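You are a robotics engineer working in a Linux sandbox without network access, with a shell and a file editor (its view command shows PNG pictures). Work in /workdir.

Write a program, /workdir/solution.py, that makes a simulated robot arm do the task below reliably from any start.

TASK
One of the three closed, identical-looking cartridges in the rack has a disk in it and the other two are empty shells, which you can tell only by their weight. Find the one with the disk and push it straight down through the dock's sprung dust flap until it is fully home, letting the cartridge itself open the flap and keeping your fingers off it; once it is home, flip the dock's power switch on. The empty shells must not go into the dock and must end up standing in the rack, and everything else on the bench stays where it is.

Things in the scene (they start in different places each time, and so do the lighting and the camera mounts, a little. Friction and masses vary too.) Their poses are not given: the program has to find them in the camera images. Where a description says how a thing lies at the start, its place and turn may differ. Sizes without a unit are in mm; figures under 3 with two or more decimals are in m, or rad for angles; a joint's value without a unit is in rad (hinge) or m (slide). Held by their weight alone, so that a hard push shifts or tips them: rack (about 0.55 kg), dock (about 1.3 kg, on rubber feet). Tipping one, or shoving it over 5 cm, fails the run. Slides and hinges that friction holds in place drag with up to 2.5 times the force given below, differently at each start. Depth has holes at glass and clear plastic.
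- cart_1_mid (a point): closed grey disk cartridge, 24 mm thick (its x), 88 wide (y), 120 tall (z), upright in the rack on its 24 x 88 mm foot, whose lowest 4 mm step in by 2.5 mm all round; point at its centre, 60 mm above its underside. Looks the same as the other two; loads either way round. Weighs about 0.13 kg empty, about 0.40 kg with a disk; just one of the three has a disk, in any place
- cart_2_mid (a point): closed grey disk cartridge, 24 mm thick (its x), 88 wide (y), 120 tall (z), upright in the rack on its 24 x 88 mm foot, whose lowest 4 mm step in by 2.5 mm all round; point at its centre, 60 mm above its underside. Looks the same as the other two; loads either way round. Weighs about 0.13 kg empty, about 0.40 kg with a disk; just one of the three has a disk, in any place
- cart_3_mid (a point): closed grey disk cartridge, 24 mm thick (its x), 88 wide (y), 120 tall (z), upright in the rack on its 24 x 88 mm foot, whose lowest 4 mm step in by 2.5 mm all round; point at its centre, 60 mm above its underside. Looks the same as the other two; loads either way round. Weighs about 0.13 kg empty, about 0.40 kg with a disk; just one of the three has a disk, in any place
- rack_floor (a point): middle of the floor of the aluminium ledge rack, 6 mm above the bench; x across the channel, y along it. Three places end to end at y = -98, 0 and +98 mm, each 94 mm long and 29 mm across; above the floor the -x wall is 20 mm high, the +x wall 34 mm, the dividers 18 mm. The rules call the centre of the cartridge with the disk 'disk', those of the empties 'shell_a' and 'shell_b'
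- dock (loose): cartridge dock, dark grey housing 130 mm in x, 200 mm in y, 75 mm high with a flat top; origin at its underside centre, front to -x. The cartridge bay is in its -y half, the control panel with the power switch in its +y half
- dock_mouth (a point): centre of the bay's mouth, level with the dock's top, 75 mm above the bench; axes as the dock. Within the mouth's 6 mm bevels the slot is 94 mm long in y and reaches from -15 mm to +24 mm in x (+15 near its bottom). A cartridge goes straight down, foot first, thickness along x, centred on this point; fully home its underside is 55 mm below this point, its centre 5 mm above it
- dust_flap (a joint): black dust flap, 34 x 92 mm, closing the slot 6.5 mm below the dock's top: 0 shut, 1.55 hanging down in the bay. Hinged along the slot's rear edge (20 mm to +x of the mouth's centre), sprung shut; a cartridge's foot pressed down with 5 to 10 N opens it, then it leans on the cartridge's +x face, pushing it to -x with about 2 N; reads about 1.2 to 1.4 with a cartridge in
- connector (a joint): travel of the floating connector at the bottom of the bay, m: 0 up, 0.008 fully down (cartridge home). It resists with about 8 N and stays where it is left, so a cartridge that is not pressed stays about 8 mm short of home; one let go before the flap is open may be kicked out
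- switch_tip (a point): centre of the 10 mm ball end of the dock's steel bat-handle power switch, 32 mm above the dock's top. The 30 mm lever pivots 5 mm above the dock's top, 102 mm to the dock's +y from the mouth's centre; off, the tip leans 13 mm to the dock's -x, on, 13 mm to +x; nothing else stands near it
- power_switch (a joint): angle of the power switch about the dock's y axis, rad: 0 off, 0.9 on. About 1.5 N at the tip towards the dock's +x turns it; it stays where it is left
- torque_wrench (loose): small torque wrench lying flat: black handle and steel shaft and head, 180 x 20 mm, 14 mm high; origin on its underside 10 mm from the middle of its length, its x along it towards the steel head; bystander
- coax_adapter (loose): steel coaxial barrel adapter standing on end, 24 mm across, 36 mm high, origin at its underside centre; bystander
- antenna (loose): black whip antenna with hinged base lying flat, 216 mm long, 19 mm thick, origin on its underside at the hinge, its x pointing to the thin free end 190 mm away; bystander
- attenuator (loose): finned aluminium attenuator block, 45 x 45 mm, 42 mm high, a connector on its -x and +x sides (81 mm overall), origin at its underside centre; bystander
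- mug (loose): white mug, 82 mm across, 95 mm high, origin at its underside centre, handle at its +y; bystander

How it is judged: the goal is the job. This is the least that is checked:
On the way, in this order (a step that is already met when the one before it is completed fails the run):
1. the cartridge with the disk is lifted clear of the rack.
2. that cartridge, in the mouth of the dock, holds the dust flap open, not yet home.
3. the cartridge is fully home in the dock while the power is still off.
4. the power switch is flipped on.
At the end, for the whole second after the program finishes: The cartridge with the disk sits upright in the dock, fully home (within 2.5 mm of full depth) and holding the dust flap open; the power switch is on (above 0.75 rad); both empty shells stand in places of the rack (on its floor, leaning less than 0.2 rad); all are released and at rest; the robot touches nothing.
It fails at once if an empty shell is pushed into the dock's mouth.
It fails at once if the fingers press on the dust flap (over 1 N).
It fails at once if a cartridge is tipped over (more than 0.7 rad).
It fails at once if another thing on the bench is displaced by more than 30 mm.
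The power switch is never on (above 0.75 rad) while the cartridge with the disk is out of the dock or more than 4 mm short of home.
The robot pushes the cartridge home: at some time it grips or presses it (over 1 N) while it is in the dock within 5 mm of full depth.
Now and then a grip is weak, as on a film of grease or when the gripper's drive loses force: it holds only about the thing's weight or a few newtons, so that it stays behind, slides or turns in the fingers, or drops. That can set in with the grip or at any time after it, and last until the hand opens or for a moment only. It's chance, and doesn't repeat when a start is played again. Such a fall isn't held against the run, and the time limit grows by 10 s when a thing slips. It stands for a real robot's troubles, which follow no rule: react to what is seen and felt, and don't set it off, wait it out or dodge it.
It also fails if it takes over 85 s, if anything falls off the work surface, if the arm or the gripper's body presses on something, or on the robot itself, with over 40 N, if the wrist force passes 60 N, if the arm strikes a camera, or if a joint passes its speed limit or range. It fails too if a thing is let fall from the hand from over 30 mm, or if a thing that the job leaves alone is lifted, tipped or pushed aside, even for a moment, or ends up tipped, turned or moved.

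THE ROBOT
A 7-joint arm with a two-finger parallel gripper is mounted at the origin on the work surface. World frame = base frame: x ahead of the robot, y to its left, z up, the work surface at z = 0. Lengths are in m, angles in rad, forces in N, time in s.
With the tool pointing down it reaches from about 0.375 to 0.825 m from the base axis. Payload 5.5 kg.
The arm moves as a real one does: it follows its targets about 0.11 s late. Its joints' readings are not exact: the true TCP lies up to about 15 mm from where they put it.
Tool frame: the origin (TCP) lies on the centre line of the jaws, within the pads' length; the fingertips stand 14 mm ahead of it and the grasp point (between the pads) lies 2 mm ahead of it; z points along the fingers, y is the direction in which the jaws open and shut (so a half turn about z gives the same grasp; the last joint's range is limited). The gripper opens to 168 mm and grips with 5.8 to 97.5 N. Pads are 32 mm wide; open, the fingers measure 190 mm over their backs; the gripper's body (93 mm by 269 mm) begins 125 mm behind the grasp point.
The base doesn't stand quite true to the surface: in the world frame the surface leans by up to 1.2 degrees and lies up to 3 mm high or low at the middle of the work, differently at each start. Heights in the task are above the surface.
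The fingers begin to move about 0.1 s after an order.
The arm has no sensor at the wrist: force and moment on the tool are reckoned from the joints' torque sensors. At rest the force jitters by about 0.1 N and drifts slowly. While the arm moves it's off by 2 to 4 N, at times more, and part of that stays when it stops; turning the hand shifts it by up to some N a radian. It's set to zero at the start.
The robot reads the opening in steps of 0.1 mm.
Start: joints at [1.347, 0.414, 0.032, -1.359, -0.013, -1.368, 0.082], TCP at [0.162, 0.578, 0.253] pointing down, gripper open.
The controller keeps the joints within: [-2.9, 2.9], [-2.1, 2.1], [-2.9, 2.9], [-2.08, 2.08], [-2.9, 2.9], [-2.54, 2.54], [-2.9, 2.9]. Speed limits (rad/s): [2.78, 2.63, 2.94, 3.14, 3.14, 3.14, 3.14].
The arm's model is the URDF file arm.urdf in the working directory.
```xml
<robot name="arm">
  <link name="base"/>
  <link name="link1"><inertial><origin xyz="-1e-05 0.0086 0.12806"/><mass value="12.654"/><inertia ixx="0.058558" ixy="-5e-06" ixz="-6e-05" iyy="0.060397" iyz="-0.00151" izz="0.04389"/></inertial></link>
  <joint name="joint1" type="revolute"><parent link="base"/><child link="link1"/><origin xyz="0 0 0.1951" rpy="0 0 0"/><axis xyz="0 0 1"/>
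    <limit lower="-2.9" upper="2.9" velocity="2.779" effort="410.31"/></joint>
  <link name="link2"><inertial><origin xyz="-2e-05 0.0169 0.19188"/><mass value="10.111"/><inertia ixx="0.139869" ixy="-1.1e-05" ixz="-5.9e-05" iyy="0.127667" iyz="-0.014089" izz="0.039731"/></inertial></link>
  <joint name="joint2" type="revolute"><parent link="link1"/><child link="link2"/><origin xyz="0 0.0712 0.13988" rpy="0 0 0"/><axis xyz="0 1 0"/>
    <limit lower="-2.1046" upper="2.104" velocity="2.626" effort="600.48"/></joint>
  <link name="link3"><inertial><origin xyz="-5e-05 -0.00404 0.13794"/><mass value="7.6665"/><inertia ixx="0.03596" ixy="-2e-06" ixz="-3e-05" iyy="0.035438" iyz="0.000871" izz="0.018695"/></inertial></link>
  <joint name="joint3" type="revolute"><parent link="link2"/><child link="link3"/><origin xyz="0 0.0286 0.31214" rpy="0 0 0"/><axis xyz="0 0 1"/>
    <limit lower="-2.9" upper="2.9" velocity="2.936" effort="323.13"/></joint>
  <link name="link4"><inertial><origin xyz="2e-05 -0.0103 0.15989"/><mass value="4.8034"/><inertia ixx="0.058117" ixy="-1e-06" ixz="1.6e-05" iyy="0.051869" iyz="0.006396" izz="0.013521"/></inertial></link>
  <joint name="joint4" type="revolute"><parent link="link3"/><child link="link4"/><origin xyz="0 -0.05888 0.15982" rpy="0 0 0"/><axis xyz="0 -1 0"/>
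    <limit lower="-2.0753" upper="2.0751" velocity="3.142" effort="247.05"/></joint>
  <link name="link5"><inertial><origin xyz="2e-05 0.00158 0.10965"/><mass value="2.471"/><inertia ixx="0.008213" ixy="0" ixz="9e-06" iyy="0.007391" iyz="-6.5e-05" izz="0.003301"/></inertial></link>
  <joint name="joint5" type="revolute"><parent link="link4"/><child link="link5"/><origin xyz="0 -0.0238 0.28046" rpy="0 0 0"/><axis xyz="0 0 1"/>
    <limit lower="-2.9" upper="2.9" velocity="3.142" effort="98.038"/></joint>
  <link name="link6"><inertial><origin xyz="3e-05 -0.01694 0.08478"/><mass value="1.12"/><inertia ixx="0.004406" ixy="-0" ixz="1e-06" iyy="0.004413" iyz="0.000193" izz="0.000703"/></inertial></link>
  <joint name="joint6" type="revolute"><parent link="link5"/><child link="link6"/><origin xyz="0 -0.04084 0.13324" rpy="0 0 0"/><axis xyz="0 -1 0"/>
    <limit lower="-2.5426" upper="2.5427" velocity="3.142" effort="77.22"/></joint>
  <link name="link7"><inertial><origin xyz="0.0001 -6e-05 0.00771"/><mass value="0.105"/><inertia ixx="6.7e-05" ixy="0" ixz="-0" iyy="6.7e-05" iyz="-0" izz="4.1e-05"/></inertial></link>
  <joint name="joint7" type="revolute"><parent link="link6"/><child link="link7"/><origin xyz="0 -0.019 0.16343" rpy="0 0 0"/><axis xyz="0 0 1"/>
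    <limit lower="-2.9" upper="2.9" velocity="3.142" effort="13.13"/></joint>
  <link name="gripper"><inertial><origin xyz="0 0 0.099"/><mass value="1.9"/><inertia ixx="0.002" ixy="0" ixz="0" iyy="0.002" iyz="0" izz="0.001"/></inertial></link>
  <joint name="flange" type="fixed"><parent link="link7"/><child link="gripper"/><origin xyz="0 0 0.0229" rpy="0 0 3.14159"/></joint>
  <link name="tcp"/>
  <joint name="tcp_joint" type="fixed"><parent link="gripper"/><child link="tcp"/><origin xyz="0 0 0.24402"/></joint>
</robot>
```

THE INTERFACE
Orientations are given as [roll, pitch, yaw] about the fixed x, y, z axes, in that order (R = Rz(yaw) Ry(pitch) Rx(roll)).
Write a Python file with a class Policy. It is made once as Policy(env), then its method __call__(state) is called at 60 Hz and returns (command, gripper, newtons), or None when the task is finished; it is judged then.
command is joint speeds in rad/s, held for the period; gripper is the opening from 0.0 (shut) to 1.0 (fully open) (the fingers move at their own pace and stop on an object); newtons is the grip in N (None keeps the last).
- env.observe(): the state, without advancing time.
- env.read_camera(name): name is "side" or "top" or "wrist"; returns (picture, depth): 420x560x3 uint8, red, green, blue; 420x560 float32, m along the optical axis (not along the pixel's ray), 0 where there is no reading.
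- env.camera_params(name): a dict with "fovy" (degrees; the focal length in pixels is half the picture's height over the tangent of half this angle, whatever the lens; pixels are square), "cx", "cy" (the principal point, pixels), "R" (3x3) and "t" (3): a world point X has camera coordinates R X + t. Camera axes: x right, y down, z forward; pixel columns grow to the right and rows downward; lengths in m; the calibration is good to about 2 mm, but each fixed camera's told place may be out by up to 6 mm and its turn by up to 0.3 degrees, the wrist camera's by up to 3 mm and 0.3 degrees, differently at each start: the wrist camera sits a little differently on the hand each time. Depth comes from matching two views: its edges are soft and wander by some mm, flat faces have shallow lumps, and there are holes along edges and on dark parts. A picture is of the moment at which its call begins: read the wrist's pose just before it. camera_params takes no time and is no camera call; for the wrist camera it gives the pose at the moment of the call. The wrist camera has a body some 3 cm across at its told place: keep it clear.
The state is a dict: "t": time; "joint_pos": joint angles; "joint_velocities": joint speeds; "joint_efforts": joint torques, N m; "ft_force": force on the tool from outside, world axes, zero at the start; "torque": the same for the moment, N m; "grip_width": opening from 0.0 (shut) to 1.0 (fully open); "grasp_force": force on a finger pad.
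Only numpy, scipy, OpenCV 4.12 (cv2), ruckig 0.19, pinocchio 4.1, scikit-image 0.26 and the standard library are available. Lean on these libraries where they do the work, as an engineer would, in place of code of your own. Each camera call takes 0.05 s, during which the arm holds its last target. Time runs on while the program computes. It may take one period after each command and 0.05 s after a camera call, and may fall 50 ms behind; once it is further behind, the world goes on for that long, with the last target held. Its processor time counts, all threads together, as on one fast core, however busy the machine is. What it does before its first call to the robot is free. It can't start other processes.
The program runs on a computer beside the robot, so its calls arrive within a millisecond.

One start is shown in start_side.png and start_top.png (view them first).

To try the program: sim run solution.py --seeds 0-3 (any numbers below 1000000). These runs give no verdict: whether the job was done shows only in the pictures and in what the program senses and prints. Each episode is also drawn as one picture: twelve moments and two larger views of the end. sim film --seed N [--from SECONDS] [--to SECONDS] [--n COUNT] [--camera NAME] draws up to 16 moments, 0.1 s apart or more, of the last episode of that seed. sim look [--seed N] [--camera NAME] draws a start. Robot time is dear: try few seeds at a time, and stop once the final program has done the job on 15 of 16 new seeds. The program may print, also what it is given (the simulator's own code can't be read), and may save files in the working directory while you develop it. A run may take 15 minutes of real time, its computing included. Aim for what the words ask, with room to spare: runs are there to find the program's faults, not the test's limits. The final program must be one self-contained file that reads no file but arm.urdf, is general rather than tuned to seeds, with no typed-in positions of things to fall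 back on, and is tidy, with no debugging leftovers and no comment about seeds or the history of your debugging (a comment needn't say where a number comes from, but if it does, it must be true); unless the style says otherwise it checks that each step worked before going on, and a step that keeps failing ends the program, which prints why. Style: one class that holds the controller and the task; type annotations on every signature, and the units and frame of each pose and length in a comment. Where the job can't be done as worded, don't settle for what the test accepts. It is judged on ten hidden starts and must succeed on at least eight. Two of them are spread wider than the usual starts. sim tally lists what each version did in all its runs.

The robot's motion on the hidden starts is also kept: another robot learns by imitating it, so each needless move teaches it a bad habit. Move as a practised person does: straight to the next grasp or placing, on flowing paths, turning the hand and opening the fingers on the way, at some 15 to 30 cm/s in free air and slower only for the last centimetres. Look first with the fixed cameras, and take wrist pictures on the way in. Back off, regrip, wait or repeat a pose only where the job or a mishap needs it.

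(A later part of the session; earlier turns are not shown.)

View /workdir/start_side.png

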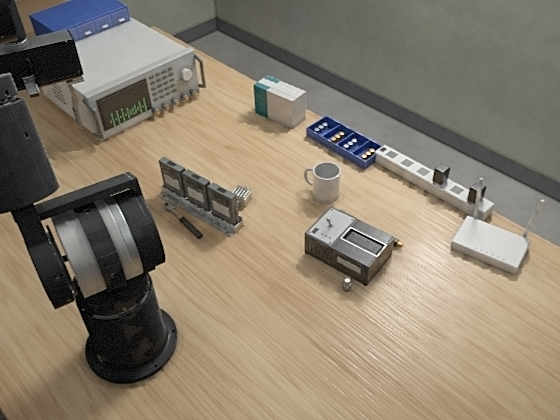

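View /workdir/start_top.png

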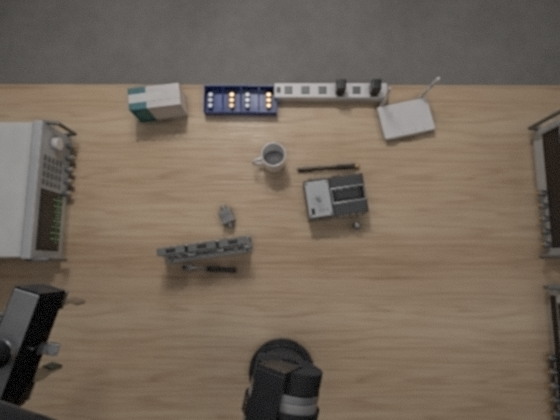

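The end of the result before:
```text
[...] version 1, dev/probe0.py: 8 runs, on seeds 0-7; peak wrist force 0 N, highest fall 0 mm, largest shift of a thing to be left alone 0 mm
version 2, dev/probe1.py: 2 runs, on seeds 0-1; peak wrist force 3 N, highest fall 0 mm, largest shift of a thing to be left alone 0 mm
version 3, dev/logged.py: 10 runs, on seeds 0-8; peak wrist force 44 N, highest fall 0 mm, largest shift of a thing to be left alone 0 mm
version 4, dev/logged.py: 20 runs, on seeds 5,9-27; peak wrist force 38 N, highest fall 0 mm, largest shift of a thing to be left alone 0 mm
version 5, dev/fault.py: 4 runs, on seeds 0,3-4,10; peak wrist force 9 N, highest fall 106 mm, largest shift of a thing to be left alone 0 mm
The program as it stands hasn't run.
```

```bash
cd /workdir; cat > dev/t.py <<'E'
from offline import *
import cv2
orig=cv2.minMaxLoc; pk=[]
def mm(a): r=orig(a); pk.append(r[1]); return r
cv2.minMaxLoc=mm
for k in list(range(2,18))+list(range(22,34)):
    log,pics,ev,sh=pickle.load(open(f'data/r_{k}.pkl','rb'))
    n,im,dp,p,st=pics[0]; e=Env(st); e.c['top']=(im,dp,p); P=S.Policy(e)
    pk.clear(); row,dock=P._survey(); v=P._view('top')
    for f,sz in((row,(.03,.16)),(dock,(.08,.115))):
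        q=P._into(f,v['points']); v['points'][(abs(q[...,0])<sz[0])&(abs(q[...,1])<sz[1])]=np.nan
    r2=P._find_block(v,S.RACKED+[0,.196,0]);d2=P._find_block(v,S.DOCK)
    print(k,np.reshape(pk,(4,-1)).max(1),None if r2 is None else show(r2))
E
python3 dev/t.py
```

```text
2 [0.64 0.9  0.31 0.15] None
3 [0.7  0.89 0.2  0.15] None
4 [0.63 0.89 0.48 0.18] None
5 [0.68 0.91 0.44 0.22] None
6 [0.65 0.93 0.15 0.19] None
7 [0.62 0.9  0.45 0.17] None
8 [0.64 0.91 0.62 0.18] [ 724.56 -887.55  125.12   89.73]
9 [0.63 0.91 0.5  0.2 ] None
10 [0.67 0.9  0.5  0.21] None
11 [0.66 0.91 0.42 0.14] None
12 [0.62 0.9  0.45 0.17] None
13 [0.62 0.91 0.46 0.16] None
14 [0.66 0.91 0.62 0.17] [ 725.03 -879.48  123.9    90.73]
15 [0.64 0.9  0.39 0.18] None
16 [0.58 0.89 0.45 0.23] None
17 [0.64 0.91 0.24 0.15] None
22 [0.66 0.91 0.15 0.17] None
23 [0.66 0.87 0.2  0.16] None
24 [0.67 0.92 0.37 0.18] None
25 [0.66 0.88 0.18 0.17] None
26 [0.62 0.91 0.43 0.18] None
27 [0.63 0.88 0.27 0.18] None
28 [0.6  0.9  0.48 0.19] None
29 [0.68 0.9  0.2  0.18] None
30 [0.64 0.9  0.41 0.17] None
31 [0.71 0.89 0.13 0.14] None
32 [0.66 0.9  0.34 0.16] None
33 [0.6  0.92 0.52 0.2 ] [ 674.21 -884.02  119.35   89.11]
```

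```bash
cd /workdir; cp solution.py dev/sol_v2.py; cat > solution.py <<'E'
"""Find the heavy cartridge in the rack, push it home in the dock and switch the dock on.

Units are m, rad, s and N throughout. Frames (all with z up when things stand upright):
  world      the robot's base frame, as the joint readings give it
  hand       origin at the TCP, x along the jaws' travel, y towards the wrist camera, z up the fingers
  cartridge  origin at the centre of its top face, x across its thickness, y along its width
  dock       origin at the centre of its top face, x to its rear, y towards its control panel
A pin.SE3 is a pose in the world frame unless its comment says otherwise. The top camera gives the
first guesses. The wrist camera shares the joint readings' error, so each thing is measured again
with it on the way in, and that error cancels.
"""
from collections import deque
from typing import Any, Callable, Generator, Optional, Sequence

import cv2
import numpy as np
import pinocchio as pin
import ruckig

Array = np.ndarray
View = dict[str, Any]  # one picture with its camera; see Policy._view
Step = Generator[None, None, Any]  # a piece of the task; it yields once per control period

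# The robot
DT = 1 / 60  # s, control period
JOINT_RANGE = np.array([2.9, 2.1, 2.9, 2.08, 2.9, 2.54, 2.9])  # rad, either way
JOINT_SPEED = 2.2  # rad/s, below every joint's limit
REACH = 0.825  # m from the base's axis
HAND_IN_TOOL = pin.SE3(np.array([[0.0, 1, 0], [1, 0, 0], [0, 0, -1]]), np.zeros(3))  # tool frame
HAND_MASS = 1.9  # kg
FORCE_DRAG = 0.35  # N by which the force reading opposes the hand's motion
FULL_OPENING = 0.168  # m
FINGERTIP = 0.014  # m below the hand's origin

# The things
CARTRIDGE = np.array([0.024, 0.088, 0.120])  # m, size along its axes
RACKED = CARTRIDGE + [0, 0, 0.006]  # m, the same with the rack's floor under it
RACK_PITCH = 0.098  # m between places
HEAVY = 2.3  # N, between the heaviest shell and the lightest full cartridge
DOCK = np.array([0.130, 0.200, 0.075])  # m, size along its axes
MOUTH_Y = -0.042  # m, dock frame; measured in wrist pictures
HOME_Z = -0.055  # m, dock frame, foot of a cartridge that is home
CONNECTOR_TRAVEL = 0.008  # m
SWITCH_Y = MOUTH_Y + 0.102  # m, dock frame
SWITCH_THROW = 0.013  # m, dock frame, x of the ball's centre when on
BALL_RADIUS = 0.005  # m

# The handling
GRASP = pin.SE3(np.eye(3), np.array([0, 0, -0.038]))  # cartridge frame, the gripping hand
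OPENING = 0.052  # m between the pads when they pass a cartridge
LOOSE_GRIP, GRIP, FIRM_GRIP, RESCUE_GRIP = 7.0, 18.0, 40.0, 90.0  # N; light grips slide rather than press
HEFT = 0.024  # m, lift for weighing
CARRY_Z = 0.145  # m above the bench, foot of a carried cartridge: clear of those in the rack
SLIP = 0.004  # m that a cartridge may move in the fingers before it is gripped anew
FAR, CLOSE = 0.028, 0.012  # m by which a guess may be out: from the top camera, from the wrist camera
TRAVEL, LIFT, NEAR, GENTLE, CREEP = 0.28, 0.22, 0.16, 0.055, 0.006  # m/s
TRIES = 4


class Policy:
    """The controller (overlapping smooth strokes, tracked by inverse kinematics) and the task.

    A lost cartridge raises InterruptedError, from which the task recovers; RuntimeError ends it.
    """

    def __init__(self, env: Any) -> None:
        self.env = env
        self.model = pin.buildModelFromUrdf("arm.urdf")
        self.data = self.model.createData()
        self.tcp = self.model.getFrameId("tcp")
        self.state = env.observe()
        self.joints = np.array(self.state["joint_pos"])  # rad, the arm's joint target
        self.hand = self._hand_at(self.joints)  # measured
        self.velocity = np.zeros(3)  # m/s, world, measured at the TCP
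        self.goal = self._coordinates(self.hand, 0.0)  # where the strokes under way will end
        self.strokes: list[tuple[Array, Array, deque[float]]] = []  # shift, bow, share left per period
        self.opening = FULL_OPENING  # m
        self.grip = GRIP  # N
        self.loads: list[Array] = []  # per period: force on the tool (N, world) and its weight in a mean
        self.idle_loads: deque[Array] = deque(maxlen=150)  # the latest of them with the hand empty
        self.pad_forces: deque[float] = deque(maxlen=6)  # N, the latest
        self.tare = np.zeros(3)  # N, world, the force reading of the empty hand
        self.camera_shift = 0.0  # m along the hand's x, the wrist camera's mounting error
        self.bench = np.zeros(3)  # world, z = a x + b y + c; as last seen
        self.dock = pin.SE3.Identity()  # as last seen
        self.held: Optional[pin.SE3] = None  # hand frame, the gripped cartridge
        self.script = self._task()

    def __call__(self, state: dict[str, Any]) -> Optional[tuple[Array, float, float]]:
        self._sense(state)
        if self.held is not None and self._grip_fades():
            self.grip = RESCUE_GRIP
        try:
            if self.held is not None and self._gap() < CARTRIDGE[0] - 0.005:
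                self.script.throw(InterruptedError("the fingers have closed on nothing"))
            else:
                next(self.script)
        except StopIteration:
            return None
        except RuntimeError as why:
            print(f"Stopped: {why}")
            return None
        return self._track(), self.opening / FULL_OPENING, self.grip

    # ---- The task ----

    def _task(self) -> Step:
        """Weigh the cartridges in turn, load the heavy one, switch on."""
        middle, self.dock = self._survey()
        self._calibrate_camera()
        place = yield from self._fly_to(self._facing(middle) * self._shift(y=RACK_PITCH), RACKED)
        index, weights = 0, np.full(3, np.inf)  # N
        for _ in range(2 * len(weights)):
            row = [place * self._shift(y=(index - k) * RACK_PITCH) for k in range(len(weights))]
            weights[index] = yield from self._try_cartridge(place, row[:index] + row[index + 1:])
            if weights[index] > HEAVY:
                yield from self._switch_on()
                print("Done: the cartridge is home and the power is on")
                return
            index = int(np.argmax(weights))  # one not yet weighed, or else the heaviest
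            place = yield from self._slide_to(row[index])
        raise RuntimeError("no cartridge is heavy enough to hold a disk")

    def _try_cartridge(self, place: pin.SE3, others: list[pin.SE3]) -> Step:
        """Weigh the cartridge at this place of the rack, then load it or put it back; returns N."""
        stand = place
        for _ in range(TRIES):
            try:
                weight, since = yield from self._pick(stand)
                if weight > HEAVY:
                    yield from self._carry_to_dock()
                    weight = self._weight(since)
                print(f"The cartridge weighs {weight:.1f} N")
                if weight > HEAVY:
                    yield from self._insert()
                    return weight
                stand = yield from self._set_down(place)
                if abs((place.inverse() * stand).translation[2]) < 0.004:
                    return weight
                print("The shell is not seated: placing it again")
                self._stroke(stand * GRASP, NEAR)
            except InterruptedError as mishap:
                print(f"Looking for the cartridge: {mishap}")
                stand = yield from self._retrieve(others)
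        raise RuntimeError("the cartridge keeps getting away")

    def _fly_to(self, guess: pin.SE3, size: Array) -> Step:
        """Swing over to a standing cartridge and come down around it; returns its pose.

        size (m) is the cartridge's, with the height of its top above the bench.
        """
        hover = self._shift(z=0.075)  # cartridge frame
        self.opening = OPENING
        self._stroke(guess * hover, TRAVEL)
        yield from self._until_within(0.02)
        stand, _ = yield from self._locate(guess, size, FAR)
        self._stroke(stand * hover, NEAR)
        self._stroke(stand * GRASP, NEAR)
        yield from self._until_within(0.06)
        stand, _ = yield from self._locate(stand, size, CLOSE)
        self._stroke(stand * GRASP, GENTLE)
        return stand

    def _slide_to(self, guess: pin.SE3) -> Step:
        """Run the open fingers along the row to another cartridge; returns its pose."""
        self._stroke(guess * GRASP, NEAR)
        yield from self._until_within(0.012)
        place, _ = yield from self._locate(guess, RACKED, CLOSE)
        self._stroke(place * GRASP, GENTLE)
        return place

    def _pick(self, stand: pin.SE3) -> Step:
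        """Lift the standing cartridge: a light one a little, a heavy one to carrying height.

        Returns its weight (N) and the period from which it has hung free.
        """
        for _ in range(TRIES):
            yield from self._grasp()
            bottom = self.hand.translation[2]  # m, world
            self.held = self._shift(0.0, *(self.hand.inverse() * stand).translation[1:])
            self._bring(stand * self._shift(z=HEFT), GENTLE)
            yield from self._until(lambda: self.hand.translation[2] > bottom + 0.002)
            since = len(self.loads)
            yield from self._until(lambda: self.hand.translation[2] > bottom + HEFT - 0.004)
            weight, slip = self._weight(since), self._measure_slip(self._look())
            if slip < SLIP and weight > HEAVY:
                since = len(self.loads)
                self._bring(self._raised(stand), LIFT)
                yield from self._until_within(0.025)
                weight, slip = self._weight(since), self._measure_slip(self._look())
            if slip < SLIP:
                return weight, since
            print(f"The cartridge slipped by {slip * 1000:.0f} mm: gripping it again")
            stand = yield from self._set_down(stand)
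            self._stroke(stand * GRASP, NEAR)
        raise RuntimeError("the cartridge keeps slipping in the grip")

    def _set_down(self, place: pin.SE3) -> Step:
        """Stand the held cartridge at the place and let go; returns the pose it is left in."""
        self.grip = GRIP
        offset = (place.inverse() * self._pose(self.goal) * self.held).translation  # m, the place's frame
        elsewhere = np.hypot(*offset[:2]) > 0.02
        if elsewhere:
            self._bring(self._raised(self._pose(self.goal) * self.held), LIFT)
            yield from self._until_within(0.015)
            self._bring(self._raised(place), TRAVEL)
            yield from self._until_within(0.001)
        if elsewhere or offset[2] > 0.06:
            self._bring(place * self._shift(z=0.05), NEAR)
            yield from self._until_within(0.008)
            self._measure_slip(self._look())
        self._bring(place, GENTLE)
        up = place.rotation[:, 2]
        if not (yield from self._press(up, 4.0, 0.006)):
            self.grip = LOOSE_GRIP
            yield from self._press(up, 4.0)
        yield from self._release(OPENING)
        view = self._look()
        return view["hand"] * self._find_held(view)

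    def _carry_to_dock(self) -> Step:
        """Take the cartridge over to the dock and bring its foot down towards the mouth."""
        self._bring(self._in_line(CARRY_Z - DOCK[2]), TRAVEL)
        yield from self._until_within(0.02)
        yield from self._look_at_dock(FAR)
        self._bring(self._in_line(CARRY_Z - DOCK[2]), NEAR)
        self._bring(self._in_line(0.012), 2 * GENTLE)
        yield from self._until_within(0.008)

    def _insert(self) -> Step:
        """Push the cartridge through the flap until it is seen to be home, and let go."""
        for _ in range(TRIES):
            yield from self._look_at_dock(CLOSE)
            depth = self.held.translation[2]  # m, hand frame
            felt_stop = yield from self._push_home()
            foot = yield from self._look_at_dock(CLOSE)
            short = foot - HOME_Z  # m
            if short < (0.0022 if felt_stop else 0.0012):
                yield from self._release(OPENING)
                return
            if self.held.translation[2] > depth + 0.0015:
                print(f"The fingers slid with {short * 1000:.0f} mm to go: gripping higher up")
                yield from self._release(CARTRIDGE[0] + 0.008)  # narrow, so the flap cannot tip it out
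                self._stroke(self._in_line(foot) * GRASP, NEAR)
                yield from self._grasp()
            elif felt_stop:
                print(f"The cartridge is stuck with {short * 1000:.0f} mm to go: aiming again")
                self.grip = GRIP
                self._bring(self._in_line(0.012), GENTLE)
                yield from self._until_within(0.001)
        raise RuntimeError("the cartridge will not go home")

    def _push_home(self) -> Step:
        """Press the cartridge down the slot until it meets a hard stop; returns whether it met one."""
        up = self.dock.rotation[:, 2]
        foot = self._foot(self._pose(self.goal) * self.held)
        self._bring(self._in_line(foot), GENTLE)
        if foot > HOME_Z + CONNECTOR_TRAVEL + 0.002:
            self._bring(self._in_line(HOME_Z + CONNECTOR_TRAVEL), GENTLE)
            if (yield from self._press(up, 22.0, 0.016)):  # through the flap
                return True
            self.grip = max(self.grip, FIRM_GRIP)
            yield from self._press(up, 6.0, 0.001)  # as far as the connector
        self.grip = max(self.grip, FIRM_GRIP)
        self._bring(self._in_line(HOME_Z + 0.0015), 3 * CREEP)
        if (yield from self._press(up, 25.0, 0.0005)):
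            return True
        drag = (self._mean(self.loads[-4:]) - self.tare) @ up  # N, the connector's
        self._bring(self._in_line(HOME_Z - 0.002), CREEP)
        return (yield from self._press(up, float(np.clip(drag + 6.0, 12.0, 25.0))))

    def _switch_on(self) -> Step:
        """Slide the open hand over to the switch and push it with the inside of one pad."""
        self._stroke(self._at_switch(-0.024, 0.015), NEAR)
        yield from self._until_within(0.006)
        self.tare = self._mean(self.loads[-25:])
        for attempt in range(TRIES):
            # The pad climbs with the ball, or its friction would hold the ball down.
            end = SWITCH_THROW - BALL_RADIUS + 0.001 * (attempt + 1)  # m, dock frame
            self._stroke(self._at_switch(end, 0.028), GENTLE, arch=0.005)
            yield from self._press(-self.dock.rotation[:, 0], 9.0 + attempt)
            back = min((self.dock.inverse() * self.hand).translation[0] - OPENING / 2, end) - 0.013
            self._stroke(self._at_switch(back, 0.028), GENTLE)
            yield from self._until_within(0.008)
            self._stroke(self._at_switch(back, 0.075), NEAR)
            yield from self._until_within(0.01)
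            self.dock, view = yield from self._locate(self.dock, DOCK, CLOSE)
            ball = self._find_ball(view)
            if ball is not None and ball > SWITCH_THROW - 0.003:
                yield from self._settle()
                return
            print("The switch is not on: pushing it again")
            behind = (-SWITCH_THROW if ball is None else ball) - 0.012  # m, dock frame
            self._stroke(self._at_switch(behind, 0.075), NEAR)
            self._stroke(self._at_switch(behind, 0.02), NEAR)
            yield from self._until_within(0.002)
        raise RuntimeError("the power switch will not turn on")

    def _retrieve(self, others: list[pin.SE3]) -> Step:
        """Find the dropped cartridge, which is not at the other places, and get the fingers around it."""
        self.held, self.opening = None, OPENING
        self._brake()
        self._stroke(self._standing(self.hand.translation, self.goal[5], 0.28), NEAR)
        yield from self._settle()
        view = self._look()
        self._find_bench(view)
        for place in others:
            view["points"][(abs(self._into(place, view["points"])) < [0.025, 0.051, 0.02]).all(-1)] = np.nan
        for support in np.linspace(0.003, DOCK[2] - 0.003, 4):  # m: bench or rack, in the dock, on it
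            stand = self._find_block(view, CARTRIDGE + [0, 0, support])
            if stand is not None:
                size = np.r_[CARTRIDGE[:2], self._height(stand.translation)]
                return (yield from self._fly_to(self._facing(stand), size))
        raise RuntimeError("the dropped cartridge does not stand upright anywhere below the hand")

    def _grasp(self) -> Step:
        """Close on the cartridge as the hand arrives."""
        yield from self._until_within(0.001)
        self.tare = self._mean(self.idle_loads)
        self.opening, self.grip = 0.0, GRIP
        yield from self._until(lambda: self._gap() < CARTRIDGE[0] + 0.002)
        self.held = GRASP.inverse()

    def _release(self, opening: float) -> Step:
        """Open the fingers to the given gap (m); returns once they are off the cartridge."""
        self.opening, self.grip, self.held = opening, GRIP, None
        yield from self._until(lambda: self._gap() > CARTRIDGE[0] + 0.005)

    def _bring(self, pose: pin.SE3, speed: float) -> None:
        """Add a stroke that takes the held cartridge to the pose, at up to speed (m/s)."""
        self._stroke(pose * self.held.inverse(), speed)

    def _raised(self, pose: pin.SE3) -> pin.SE3:
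        """The cartridge's pose at carrying height straight above the given one."""
        return pose * self._shift(z=max(CARRY_Z + CARTRIDGE[2] - self._height(pose.translation), 0.0))

    def _in_line(self, foot: float) -> pin.SE3:
        """The cartridge's pose in line with the slot, with its foot at this z (m, dock frame)."""
        return self._facing(self.dock * self._shift(0.0, MOUTH_Y, foot + CARTRIDGE[2]))

    def _foot(self, pose: pin.SE3) -> float:
        """The z (m, dock frame) of the foot of an upright cartridge with this pose."""
        return float((self.dock.inverse() * pose).translation[2] - CARTRIDGE[2])

    def _at_switch(self, x: float, tip: float) -> pin.SE3:
        """The open hand's pose with the pushing pad's face at x and its tip at z = tip (m, dock frame)."""
        return self._facing(self.dock * self._shift(x + OPENING / 2, SWITCH_Y, tip + FINGERTIP))

    # ---- Seeing ----

    def _view(self, name: str) -> View:
        """Take a picture. Its 'points' are in the world frame (m), NaN where there is no depth."""
        hand = self._hand_at(np.array(self.env.observe()["joint_pos"]))
        camera = self.env.camera_params(name)
        colour, depth = self.env.read_camera(name)
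        rows, columns = depth.shape
        focal = rows / 2 / np.tan(np.radians(camera["fovy"]) / 2)  # pixels
        matrix = np.array([[focal, 0, camera["cx"]], [0, focal, camera["cy"]], [0, 0, 1]])
        pose = pin.SE3(np.array(camera["R"]), np.array(camera["t"])).inverse()
        if name == "wrist":
            pose.translation = pose.translation - self.camera_shift * hand.rotation[:, 0]
        u, v = np.meshgrid(np.arange(columns, dtype=np.float32), np.arange(rows, dtype=np.float32))
        depth = np.where(depth > 0, depth, np.float32("nan"))
        back = np.c_[pose.rotation @ np.linalg.inv(matrix), pose.translation]
        points = cv2.transform(cv2.merge([u * depth, v * depth, depth]), back)
        return {"points": points, "colour": colour, "matrix": matrix, "pose": pose, "hand": hand}

    def _look(self) -> View:
        """Take a wrist picture; 'near' holds its points in the hand frame (m)."""
        view = self._view("wrist")
        view["near"] = self._into(view["hand"], view["points"])
        return view

    def _survey(self) -> tuple[pin.SE3, pin.SE3]:
        """From the top camera: the pose of the rack's middle cartridge and of the dock."""
        for _ in range(TRIES):
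            view = self._view("top")
            self._find_bench(view)
            middle = self._find_block(view, RACKED + [0, 2 * RACK_PITCH, 0])
            dock = self._find_block(view, DOCK)
            if middle is not None and dock is not None:
                break
        else:
            raise RuntimeError("the top camera does not show the cartridges and the dock")
        x, y, z = np.moveaxis(self._into(dock, view["points"]), -1, 0)
        top = (abs(x) < 0.055) & (abs(y) < 0.09) & (abs(z) < 0.015)
        if np.median(view["colour"][top & (y > 0.02)]) < np.median(view["colour"][top & (y < -0.02)]):
            dock = dock * self._turn(np.pi)  # the control panel is the lighter half
        return middle, dock

    def _calibrate_camera(self) -> None:
        """Find the wrist camera's sideways error from where it sees the open pads."""
        for _ in range(TRIES):
            x, y, z = self._look()["near"].reshape(-1, 3).T
            pads = x[(abs(abs(x) - self._gap() / 2) < 0.007) & (abs(y) < 0.008) & (abs(z - 0.008) < 0.014)]
            if min((pads < 0).sum(), (pads > 0).sum()) >= 20:
                self.camera_shift = float(np.median(pads[pads < 0]) + np.median(pads[pads > 0])) / 2
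                return
        raise RuntimeError("the wrist camera does not see the finger pads")

    def _locate(self, guess: pin.SE3, size: Array, slack: float) -> Step:
        """Measure the top face of the block of this size (m) that stands within slack (m) of the guess.

        Returns its pose and the wrist picture. If a picture fails, the next is taken further along.
        """
        for _ in range(TRIES):
            view = self._look()
            self._find_bench(view)
            face = self._standing(guess.translation, self._yaw(guess), size[2])
            found = self._fit_outline(view, face, size, slack)
            if found is not None:
                return found, view
            slack = min(slack + 0.006, FAR + 0.01)
            for _ in range(8):
                yield
        raise RuntimeError(f"the {'dock' if size is DOCK else 'cartridge'} is not where it was seen")

    def _look_at_dock(self, slack: float) -> Step:
        """Measure the dock and the held cartridge; returns the z of its foot (m, dock frame)."""
        self.dock, view = yield from self._locate(self.dock, DOCK, slack)
        self._measure_slip(view)
        return self._foot(view["hand"] * self._find_held(view))

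    def _measure_slip(self, view: View) -> float:
        """How far (m) the cartridge has slid or swung in the fingers; updates `held` if it has."""
        seen = self._find_held(view)
        moved = self.held.inverse() * seen
        slip = max(np.linalg.norm(moved.translation), abs(moved.rotation[1, 2]) * CARTRIDGE[2] / 2)
        if slip > SLIP / 2:
            self.held = seen
        return float(slip)

    def _find_bench(self, view: View) -> None:
        """Fit the bench's plane to the picture."""
        points = view["points"][::5, ::5].reshape(-1, 3).astype(float)
        points = points[(abs(self._height(points)) < 0.04) & (np.hypot(*points[:, :2].T) < 1.0)]
        if len(points) < 300:
            raise RuntimeError("the camera does not see the bench")
        self.bench = self._trimmed_fit(np.c_[points[:, :2], np.ones(len(points))], points[:, 2],
                                       (0.015, 0.008, 0.004, 0.003))

    def _find_block(self, view: View, size: Array) -> Optional[pin.SE3]:
        """Pose of the top face of the free-standing block within reach that has this size (m), if any."""
        cell, half = 0.005, 190  # m per cell of a plan of the bench; cells from its middle to its edge
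        band = 0.012  # m, either way of the top's height
        plan = self._standing(np.zeros(2), 0.0, size[2])
        grid = np.stack(np.mgrid[-half:half + 1, -half:half + 1][::-1], -1) * cell  # m, the plan's frame
        reachable = np.uint8(np.linalg.norm(grid, axis=-1) < REACH)
        rise = self._relief(view, plan, grid)
        layers = np.uint8([abs(rise) < band, rise > -band])  # level with the top; level or taller
        inner = np.round(size[:2] / cell).astype(int)
        outer = inner + 8
        best, face = 0.35, None
        for degrees in range(-90, 90, 5):  # the footprint should be full and the ring around it empty
            turn = cv2.getRotationMatrix2D((half, half), degrees, 1.0)
            level, solid = (cv2.warpAffine(a, turn, rise.shape, flags=cv2.INTER_NEAREST) for a in layers)
            ring = (cv2.boxFilter(solid, cv2.CV_32F, outer, normalize=False)
                    - cv2.boxFilter(solid, cv2.CV_32F, inner, normalize=False))
            score = cv2.boxFilter(level, cv2.CV_32F, inner) - ring * float(1.5 / (outer.prod() - inner.prod()))
            _, peak, _, where = cv2.minMaxLoc(score, reachable)
            if peak > best:
                best = peak
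                face = plan * self._turn(np.radians(degrees)) * self._shift(*(np.array(where) - half) * cell)
        if face is None:
            return None
        on_level = view["points"][abs(self._height(view["points"]) - size[2]) < band]
        for _ in range(2):  # refine by the centroid and the principal axis
            points = self._into(face, on_level[None])[0]
            points = points[(abs(points[:, :2]) < size[:2] / 2 + 0.015).all(axis=1)]
            (xx, xy), (_, yy) = np.cov(points[:, :2].T)
            centre = self._shift(*points[:, :2].mean(axis=0), np.median(points[:, 2]))
            face = face * centre * self._turn(-np.arctan2(2 * xy, yy - xx) / 2)
        return face

    def _fit_outline(self, view: View, face: pin.SE3, size: Array, slack: float) -> Optional[pin.SE3]:
        """Slide and turn a rectangular face in its plane until its sides lie on the seen drop-offs."""
        cell = 0.0007  # m
        for gate in (slack, 0.004):
            nx, ny = np.ceil((size[:2] / 2 + gate + 0.006) / cell)
            grid = np.stack(np.mgrid[-nx:nx + 1, -ny:ny + 1], -1) * cell  # m, the face's frame
            rise = self._relief(view, face, grid)
            top = cv2.medianBlur(np.uint8(abs(rise) < 0.003), 5) > 0
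            clear = cv2.dilate(np.uint8(rise > 0.005), np.ones((9, 9), np.uint8)) == 0
            # Unknowns: x, y, turn and how much the outline is swollen, which is held near zero.
            rows, offsets, seen = [np.array([[0, 0, 0, 3.0]])], [np.zeros(1)], np.zeros(2)
            for axis, sign in ((0, 1), (0, -1), (1, 1), (1, -1)):
                edge = grid[top & clear & ~np.roll(top, -sign, axis) & np.roll(rise < -0.003, -6 * sign, axis)]
                offset = sign * edge[:, axis] + cell / 2 - size[axis] / 2
                keep = (abs(offset) < gate) & (abs(edge[:, 1 - axis]) < size[1 - axis] / 2 + gate - 0.006)
                if keep.sum() < 10:
                    continue
                keep &= abs(offset - np.median(offset[keep])) < 0.005
                normal = np.tile(sign * np.eye(2)[axis], (keep.sum(), 1))
                lever = edge[keep, 0] * normal[:, 1] - edge[keep, 1] * normal[:, 0]
                rows.append(np.c_[normal, lever, np.ones(keep.sum())])
                offsets.append(offset[keep])
                seen[axis] += keep.sum()
            if seen[0] < 40 or seen[1] < 10:
                return None
            x, y, yaw, _ = self._trimmed_fit(np.vstack(rows), np.concatenate(offsets), (0.003, 0.002))
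            face = face * self._shift(x, y) * self._turn(yaw)
        return face

    def _find_held(self, view: View) -> pin.SE3:
        """Pose of the cartridge between the fingers, in the hand frame."""
        near = view["near"]
        x, y, z = near[..., 0], near[..., 1], near[..., 2]
        strip = near[(abs(x) < 0.008) & (abs(y - 0.005) < 0.02) & (abs(z - 0.045) < 0.06)].astype(float)
        if len(strip) < 60:
            raise InterruptedError("it is not seen between the fingers")
        slope, level = self._trimmed_fit(np.c_[strip[:, 1], np.ones(len(strip))], strip[:, 2], (0.005, 0.002))
        face = pin.SE3(pin.rpy.rpyToMatrix(np.arctan(slope), 0, 0), np.array([0, 0, level]))  # hand frame
        grid = np.stack(np.mgrid[-0.008:0.0081:0.001, 0.015:0.08:0.0005], -1)  # m, the face's frame
        top = abs(self._relief(view, view["hand"] * face, grid)) < 0.003
        end = grid[0, np.argmin(top.mean(axis=0) > 0.4), 1]
        return face * self._shift(y=end - CARTRIDGE[1] / 2)

    def _find_ball(self, view: View) -> Optional[float]:
        """The x (m, dock frame) of the switch's ball, if it is seen."""
        x, y, z = self._into(self.dock, view["points"]).reshape(-1, 3).T
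        ball = (abs(x) < 0.022) & (abs(y - SWITCH_Y) < 0.009) & (abs(z - 0.037) < 0.006)
        return float(np.mean(np.percentile(x[ball], [5, 95]))) if ball.sum() > 15 else None

    def _relief(self, view: View, face: pin.SE3, grid: Array) -> Array:
        """Height (m) above the face of what is seen at each grid point (m, face frame); large if hidden."""
        placed = (view["pose"].inverse() * face).homogeneous[:3, [0, 1, 3]]
        pixels = cv2.perspectiveTransform(grid, view["matrix"] @ placed).astype(np.float32)
        seen = cv2.remap(view["points"], pixels, None, cv2.INTER_NEAREST, borderValue=(0, 0, 9.0))
        x, y, z = np.moveaxis(self._into(view["hand"], seen), -1, 0)
        finger = (z > -FINGERTIP - 0.004) & (abs(y) < 0.022) & (abs(abs(x) - self._gap() / 2 - 0.02) < 0.022)
        return np.where(finger, np.inf, self._into(face, seen)[..., 2])

    @staticmethod
    def _trimmed_fit(rows: Array, values: Array, tolerances: tuple[float, ...]) -> Array:
        """Least squares, refitted to the values within each tolerance (m) in turn."""
        fit = np.linalg.lstsq(rows, values, rcond=None)[0]
        for tolerance in tolerances:
            error = abs(rows @ fit - values)
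            keep = error <= max(tolerance, np.median(error))
            fit = np.linalg.lstsq(rows[keep], values[keep], rcond=None)[0]
        return fit

    # ---- Feeling ----

    def _sense(self, state: dict[str, Any]) -> None:
        """Update the hand's pose and log the outside force, less what the hand's own motion adds."""
        joints, speeds = np.array(state["joint_pos"]), np.array(state["joint_velocities"])
        velocity = self._jacobian(joints)[:3] @ speeds
        acceleration = (velocity - self.velocity) / max(state["t"] - self.state["t"], DT)
        heading = velocity / (np.linalg.norm(velocity) + 0.003)
        # The reading's error changes with travel, not time, so a reading counts by the way moved.
        novelty = np.tanh(np.linalg.norm(speeds) * DT / 0.02)
        self.loads.append(np.r_[state["ft_force"] + HAND_MASS * acceleration + FORCE_DRAG * heading, novelty])
        self.pad_forces.append(state["grasp_force"])
        self.state, self.hand, self.velocity = state, self._hand_at(joints), velocity
        if self._gap() > CARTRIDGE[0] + 0.016:
            self.idle_loads.append(self.loads[-1])

    @staticmethod
    def _mean(loads: Sequence[Array]) -> Array:
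        """Mean force (N, world) of logged loads."""
        table = np.array(loads)
        return np.average(table[:, :3], axis=0, weights=table[:, 3] + 1e-6)

    def _weight(self, since: int) -> float:
        """Weight (N) of what has hung in the hand from the given period until now."""
        return float((self.tare - self._mean(self.loads[since:]))[2])

    def _gap(self) -> float:
        """Distance between the pads (m)."""
        return self.state["grip_width"] * FULL_OPENING

    def _grip_fades(self) -> bool:
        """Whether the pads' force has just fallen away from what is ordered."""
        return max(self.pad_forces) > 0.9 * self.grip and self.pad_forces[-1] < 0.75 * self.grip

    def _press(self, against: Array, limit: float, within: float = 0.0) -> Step:
        """Move on until the force along `against` (world) passes limit (N), then halt and return True.

        Returns False once the reference is within the given distance (m) of the goal or, with no
        distance given, once the lagging hand has got there.
        """
        patience = round(0.25 / DT)
        while patience > 0:
            if min((load[:3] - self.tare) @ against for load in self.loads[-2:]) > limit:
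                self._halt()
                return True
            if self._distance_left() <= within + 1e-4:
                if within or (self.hand.translation - self.goal[:3]) @ against < 0.001:
                    break
                patience -= 1
            yield
        return False

    # ---- Moving ----

    def _stroke(self, pose: pin.SE3, speed: float, arch: float = 0.0) -> None:
        """Add a smooth move from the present goal to the hand pose, at up to speed (m/s).

        It rises by arch (m) in the middle, and a long one bows outwards to keep away from the base.
        """
        goal = self._coordinates(pose, self._hand_yaw(pose))
        shift, bow = goal - self.goal, np.zeros(6)
        bow[2] = arch
        if np.linalg.norm(shift[:2]) > 0.15:
            middle = (goal[:2] + self.goal[:2]) / 2
            radius = min(np.hypot(*goal[:2]), np.hypot(*self.goal[:2]), 0.5)  # m from the base's axis
            bow[:2] = middle * max(radius / np.hypot(*middle) - 1, 0)
        length = max(np.hypot(np.linalg.norm(shift[:3]), 2.3 * np.linalg.norm(bow)),
                     0.2 * np.linalg.norm(shift[3:]), 1e-6)  # m; a radian counts as 0.2 m
        request, trajectory = ruckig.InputParameter(1), ruckig.Trajectory(1)
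        request.target_position, request.minimum_duration = [length], 0.35
        request.max_velocity, request.max_acceleration, request.max_jerk = [speed], [0.7], [4.0]
        ruckig.Ruckig(1).calculate(request, trajectory)
        times = np.arange(0, trajectory.duration, DT)
        self.strokes.append((shift, bow, deque(1 - trajectory.at_time(t)[0][0] / length for t in times)))
        self.goal = goal

    def _halt(self) -> None:
        """Drop the strokes and take the reference back to where the lagging hand is."""
        reference = self._reference()
        self.goal = np.r_[self.hand.translation, reference[3:]]
        self.strokes = [(self.goal - reference, np.zeros(6), deque([1.0, 0.7, 0.4, 0.15]))]

    def _brake(self) -> None:
        """Drop the strokes and bring the hand smoothly to rest."""
        periods = 18
        shift = np.r_[self.velocity * periods * DT / 2, np.zeros(3)]
        self.goal = self._reference() + shift
        self.strokes = [(shift, np.zeros(6), deque(np.linspace(1, 0, periods, endpoint=False) ** 2))]

    def _reference(self) -> Array:
        """The hand's coordinates as the strokes have them now."""
        return self.goal + sum(4 * left[0] * (1 - left[0]) * bow - left[0] * shift
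                               for shift, bow, left in self.strokes)

    def _distance_left(self) -> float:
        """Distance (m) from the reference to the goal."""
        return float(np.linalg.norm((self.goal - self._reference())[:3]))

    def _until(self, done: Callable[[], bool]) -> Step:
        """Carry on until done, for no longer than two seconds after the strokes end."""
        patience = round(2 / DT)
        while not done():
            patience -= not self.strokes
            if patience < 0:
                raise RuntimeError("the arm or the fingers are blocked")
            yield

    def _until_within(self, distance: float) -> Step:
        """Carry on until the reference is within distance (m) of the goal."""
        yield from self._until(lambda: self._distance_left() <= distance)

    def _settle(self) -> Step:
        """Carry on until the hand has come to rest."""
        yield from self._until(lambda: not self.strokes and np.linalg.norm(self.velocity) < 0.01)

    def _track(self) -> Array:
        """Advance the strokes by one period and return the joint speeds (rad/s) that follow them."""
        for _, _, left in self.strokes:
            left.popleft()
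        self.strokes = [stroke for stroke in self.strokes if stroke[2]]
        target = self._pose(self._reference())
        joints = self.joints.copy()
        for _ in range(2):
            hand, jacobian = self._hand_at(joints), self._jacobian(joints)
            error = np.r_[target.translation - hand.translation, pin.log3(target.rotation @ hand.rotation.T)]
            upright = np.zeros(7)  # rad; keeps the elbow up, and only while the hand moves
            upright[2] = -2 * joints[2] * np.linalg.norm(error[:3])
            joints += upright + jacobian.T @ np.linalg.solve(
                jacobian @ jacobian.T + 1e-5 * np.eye(6), error - jacobian @ upright)
        speeds = (np.clip(joints, 0.01 - JOINT_RANGE, JOINT_RANGE - 0.01) - self.joints) / DT
        speeds /= max(1.0, abs(speeds).max() / JOINT_SPEED)
        self.joints = self.joints + speeds * DT
        return speeds

    # ---- Geometry ----

    def _hand_at(self, joints: Array) -> pin.SE3:
        """The hand's pose at these joint angles (rad)."""
        pin.framesForwardKinematics(self.model, self.data, joints)
        return self.data.oMf[self.tcp] * HAND_IN_TOOL

    def _jacobian(self, joints: Array) -> Array:
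        """The TCP's Jacobian in world axes at these joint angles (rad)."""
        return pin.computeFrameJacobian(self.model, self.data, joints, self.tcp, pin.LOCAL_WORLD_ALIGNED)

    @staticmethod
    def _neutral_yaw(pose: pin.SE3) -> float:
        """The hand's yaw (rad, world) at the pose's place when the last joint is about at zero."""
        return float(np.arctan2(pose.translation[1], pose.translation[0]) - np.pi / 2)

    def _hand_yaw(self, pose: pin.SE3) -> float:
        """The pose's yaw (rad, world), unwrapped so that the last joint is within a half turn of zero."""
        neutral = self._neutral_yaw(pose)
        return neutral + (self._yaw(pose) - neutral + np.pi) % (2 * np.pi) - np.pi

    def _facing(self, pose: pin.SE3) -> pin.SE3:
        """The pose or its half turn, whichever the hand can take up with less turning."""
        options = [option for option in (pose, pose * self._turn(np.pi))
                   if abs(self._hand_yaw(option) - self._neutral_yaw(pose)) < JOINT_RANGE[6] - 0.18]
        return min(options, key=lambda option: abs(self._hand_yaw(option) - self.goal[5]))

    def _standing(self, xy: Array, yaw: float, height: float) -> pin.SE3:
        """The pose parallel to the bench over xy (m, world), height (m) above it, turned by yaw (rad)."""
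        lean = pin.Quaternion.FromTwoVectors(np.array([0, 0, 1.0]), np.r_[-self.bench[:2], 1.0]).matrix()
        origin = np.r_[xy[0], xy[1], self.bench @ [xy[0], xy[1], 1] + height]
        return pin.SE3(lean, origin) * self._turn(yaw)

    def _height(self, points: Array) -> Array:
        """Height (m) of world points above the bench."""
        a, b, c = self.bench
        return points[..., 2] - a * points[..., 0] - b * points[..., 1] - c

    @staticmethod
    def _coordinates(pose: pin.SE3, near_yaw: float) -> Array:
        """[x, y, z, roll, pitch, yaw] (m, rad, world) of a pose, the yaw unwrapped towards near_yaw."""
        roll, pitch, yaw = pin.rpy.matrixToRpy(pose.rotation)
        return np.r_[pose.translation, roll, pitch, yaw + 2 * np.pi * round((near_yaw - yaw) / (2 * np.pi))]

    @staticmethod
    def _pose(coordinates: Array) -> pin.SE3:
        """The pose with these [x, y, z, roll, pitch, yaw] (m, rad, world)."""
        return pin.SE3(pin.rpy.rpyToMatrix(coordinates[3:]), coordinates[:3])

    @staticmethod
    def _into(frame: pin.SE3, points: Array) -> Array:
        """A picture of world points (m), expressed in the frame."""
        return cv2.transform(points, frame.inverse().homogeneous[:3])

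    @staticmethod
    def _shift(x: float = 0.0, y: float = 0.0, z: float = 0.0) -> pin.SE3:
        """A translation (m) along a pose's own axes."""
        return pin.SE3(np.eye(3), np.array([x, y, z], float))

    @staticmethod
    def _turn(yaw: float) -> pin.SE3:
        """A turn (rad) about a pose's own z."""
        return pin.SE3(pin.rpy.rpyToMatrix(0, 0, yaw), np.zeros(3))

    @staticmethod
    def _yaw(pose: pin.SE3) -> float:
        """Heading (rad, world) of the pose's x axis."""
        return float(np.arctan2(pose.rotation[1, 0], pose.rotation[0, 0]))
E
sed -i 's/def mm(a): r=orig(a)/def mm(*a): r=orig(*a)/' dev/t.py; python3 dev/t.py | awk '{print}' | head -30
cat > dev/t2.py <<'E'
from offline import *
import glob
R=[]
for k in range(10,34):
    log,pics,ev,sh=pickle.load(open(f'data/r_{k}.pkl','rb'))
    for n,im,dp,p,st in pics[2:]:
        if st['grip_width']*168<32 and st['grip_width']*168>22:
            e=Env(st); e.c['wrist']=(im,dp,p); P=S.Policy(e); P.camera_shift=sh; v=P._look()
            try: h=P._find_held(v)
            except InterruptedError: print(k,'none'); continue
            near=v['near'];x,y,z=np.moveaxis(near,-1,0); s=(abs(y-.032)<.008)&(abs(z-h.translation[2])<.003)&(abs(x)<.02)
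            R.append([k,*h.translation[1:]*1e3,np.degrees(h.rotation[2,1]),np.mean(np.percentile(x[s],[2,98]))*1e3])
R=np.array(R); print(np.percentile(R[:,1:],[0,5,50,95,100],axis=0))
E
python3 dev/t2.py
```

```text
2 [0.64 0.9  0.05 0.09] None
3 [0.7  0.89 0.03 0.09] None
4 [0.63 0.89 0.02 0.08] None
5 [0.68 0.91 0.06 0.09] None
6 [0.65 0.93 0.03 0.09] None
7 [0.62 0.9  0.07 0.08] None
8 [0.64 0.91 0.04 0.08] None
9 [0.63 0.91 0.04 0.07] None
10 [0.67 0.9  0.05 0.05] None
11 [0.66 0.91 0.05 0.08] None
12 [0.62 0.9  0.07 0.08] None
13 [0.62 0.91 0.02 0.08] None
14 [0.66 0.91 0.06 0.08] None
15 [0.64 0.9  0.03 0.07] None
16 [0.58 0.89 0.02 0.07] None
17 [0.64 0.91 0.03 0.07] None
22 [0.66 0.91 0.07 0.08] None
23 [0.66 0.87 0.07 0.08] None
24 [0.67 0.92 0.01 0.08] None
25 [0.66 0.88 0.03 0.07] None
26 [0.62 0.91 0.05 0.08] None
27 [0.63 0.88 0.02 0.09] None
28 [0.6  0.9  0.04 0.09] None
29 [0.68 0.9  0.01 0.08] None
30 [0.64 0.9  0.01 0.07] None
31 [0.71 0.89 0.   0.07] None
32 [0.66 0.9  0.09 0.08] None
33 [0.6  0.92 0.09 0.08] None
18 none
[[-1.5  14.37 -1.13 -1.09]
 [-1.5  34.79 -1.01 -0.84]
 [-0.5  38.13 -0.77 -0.45]
 [ 0.5  39.12 -0.51 -0.1 ]
 [ 1.   39.75 -0.34  0.33]]
```

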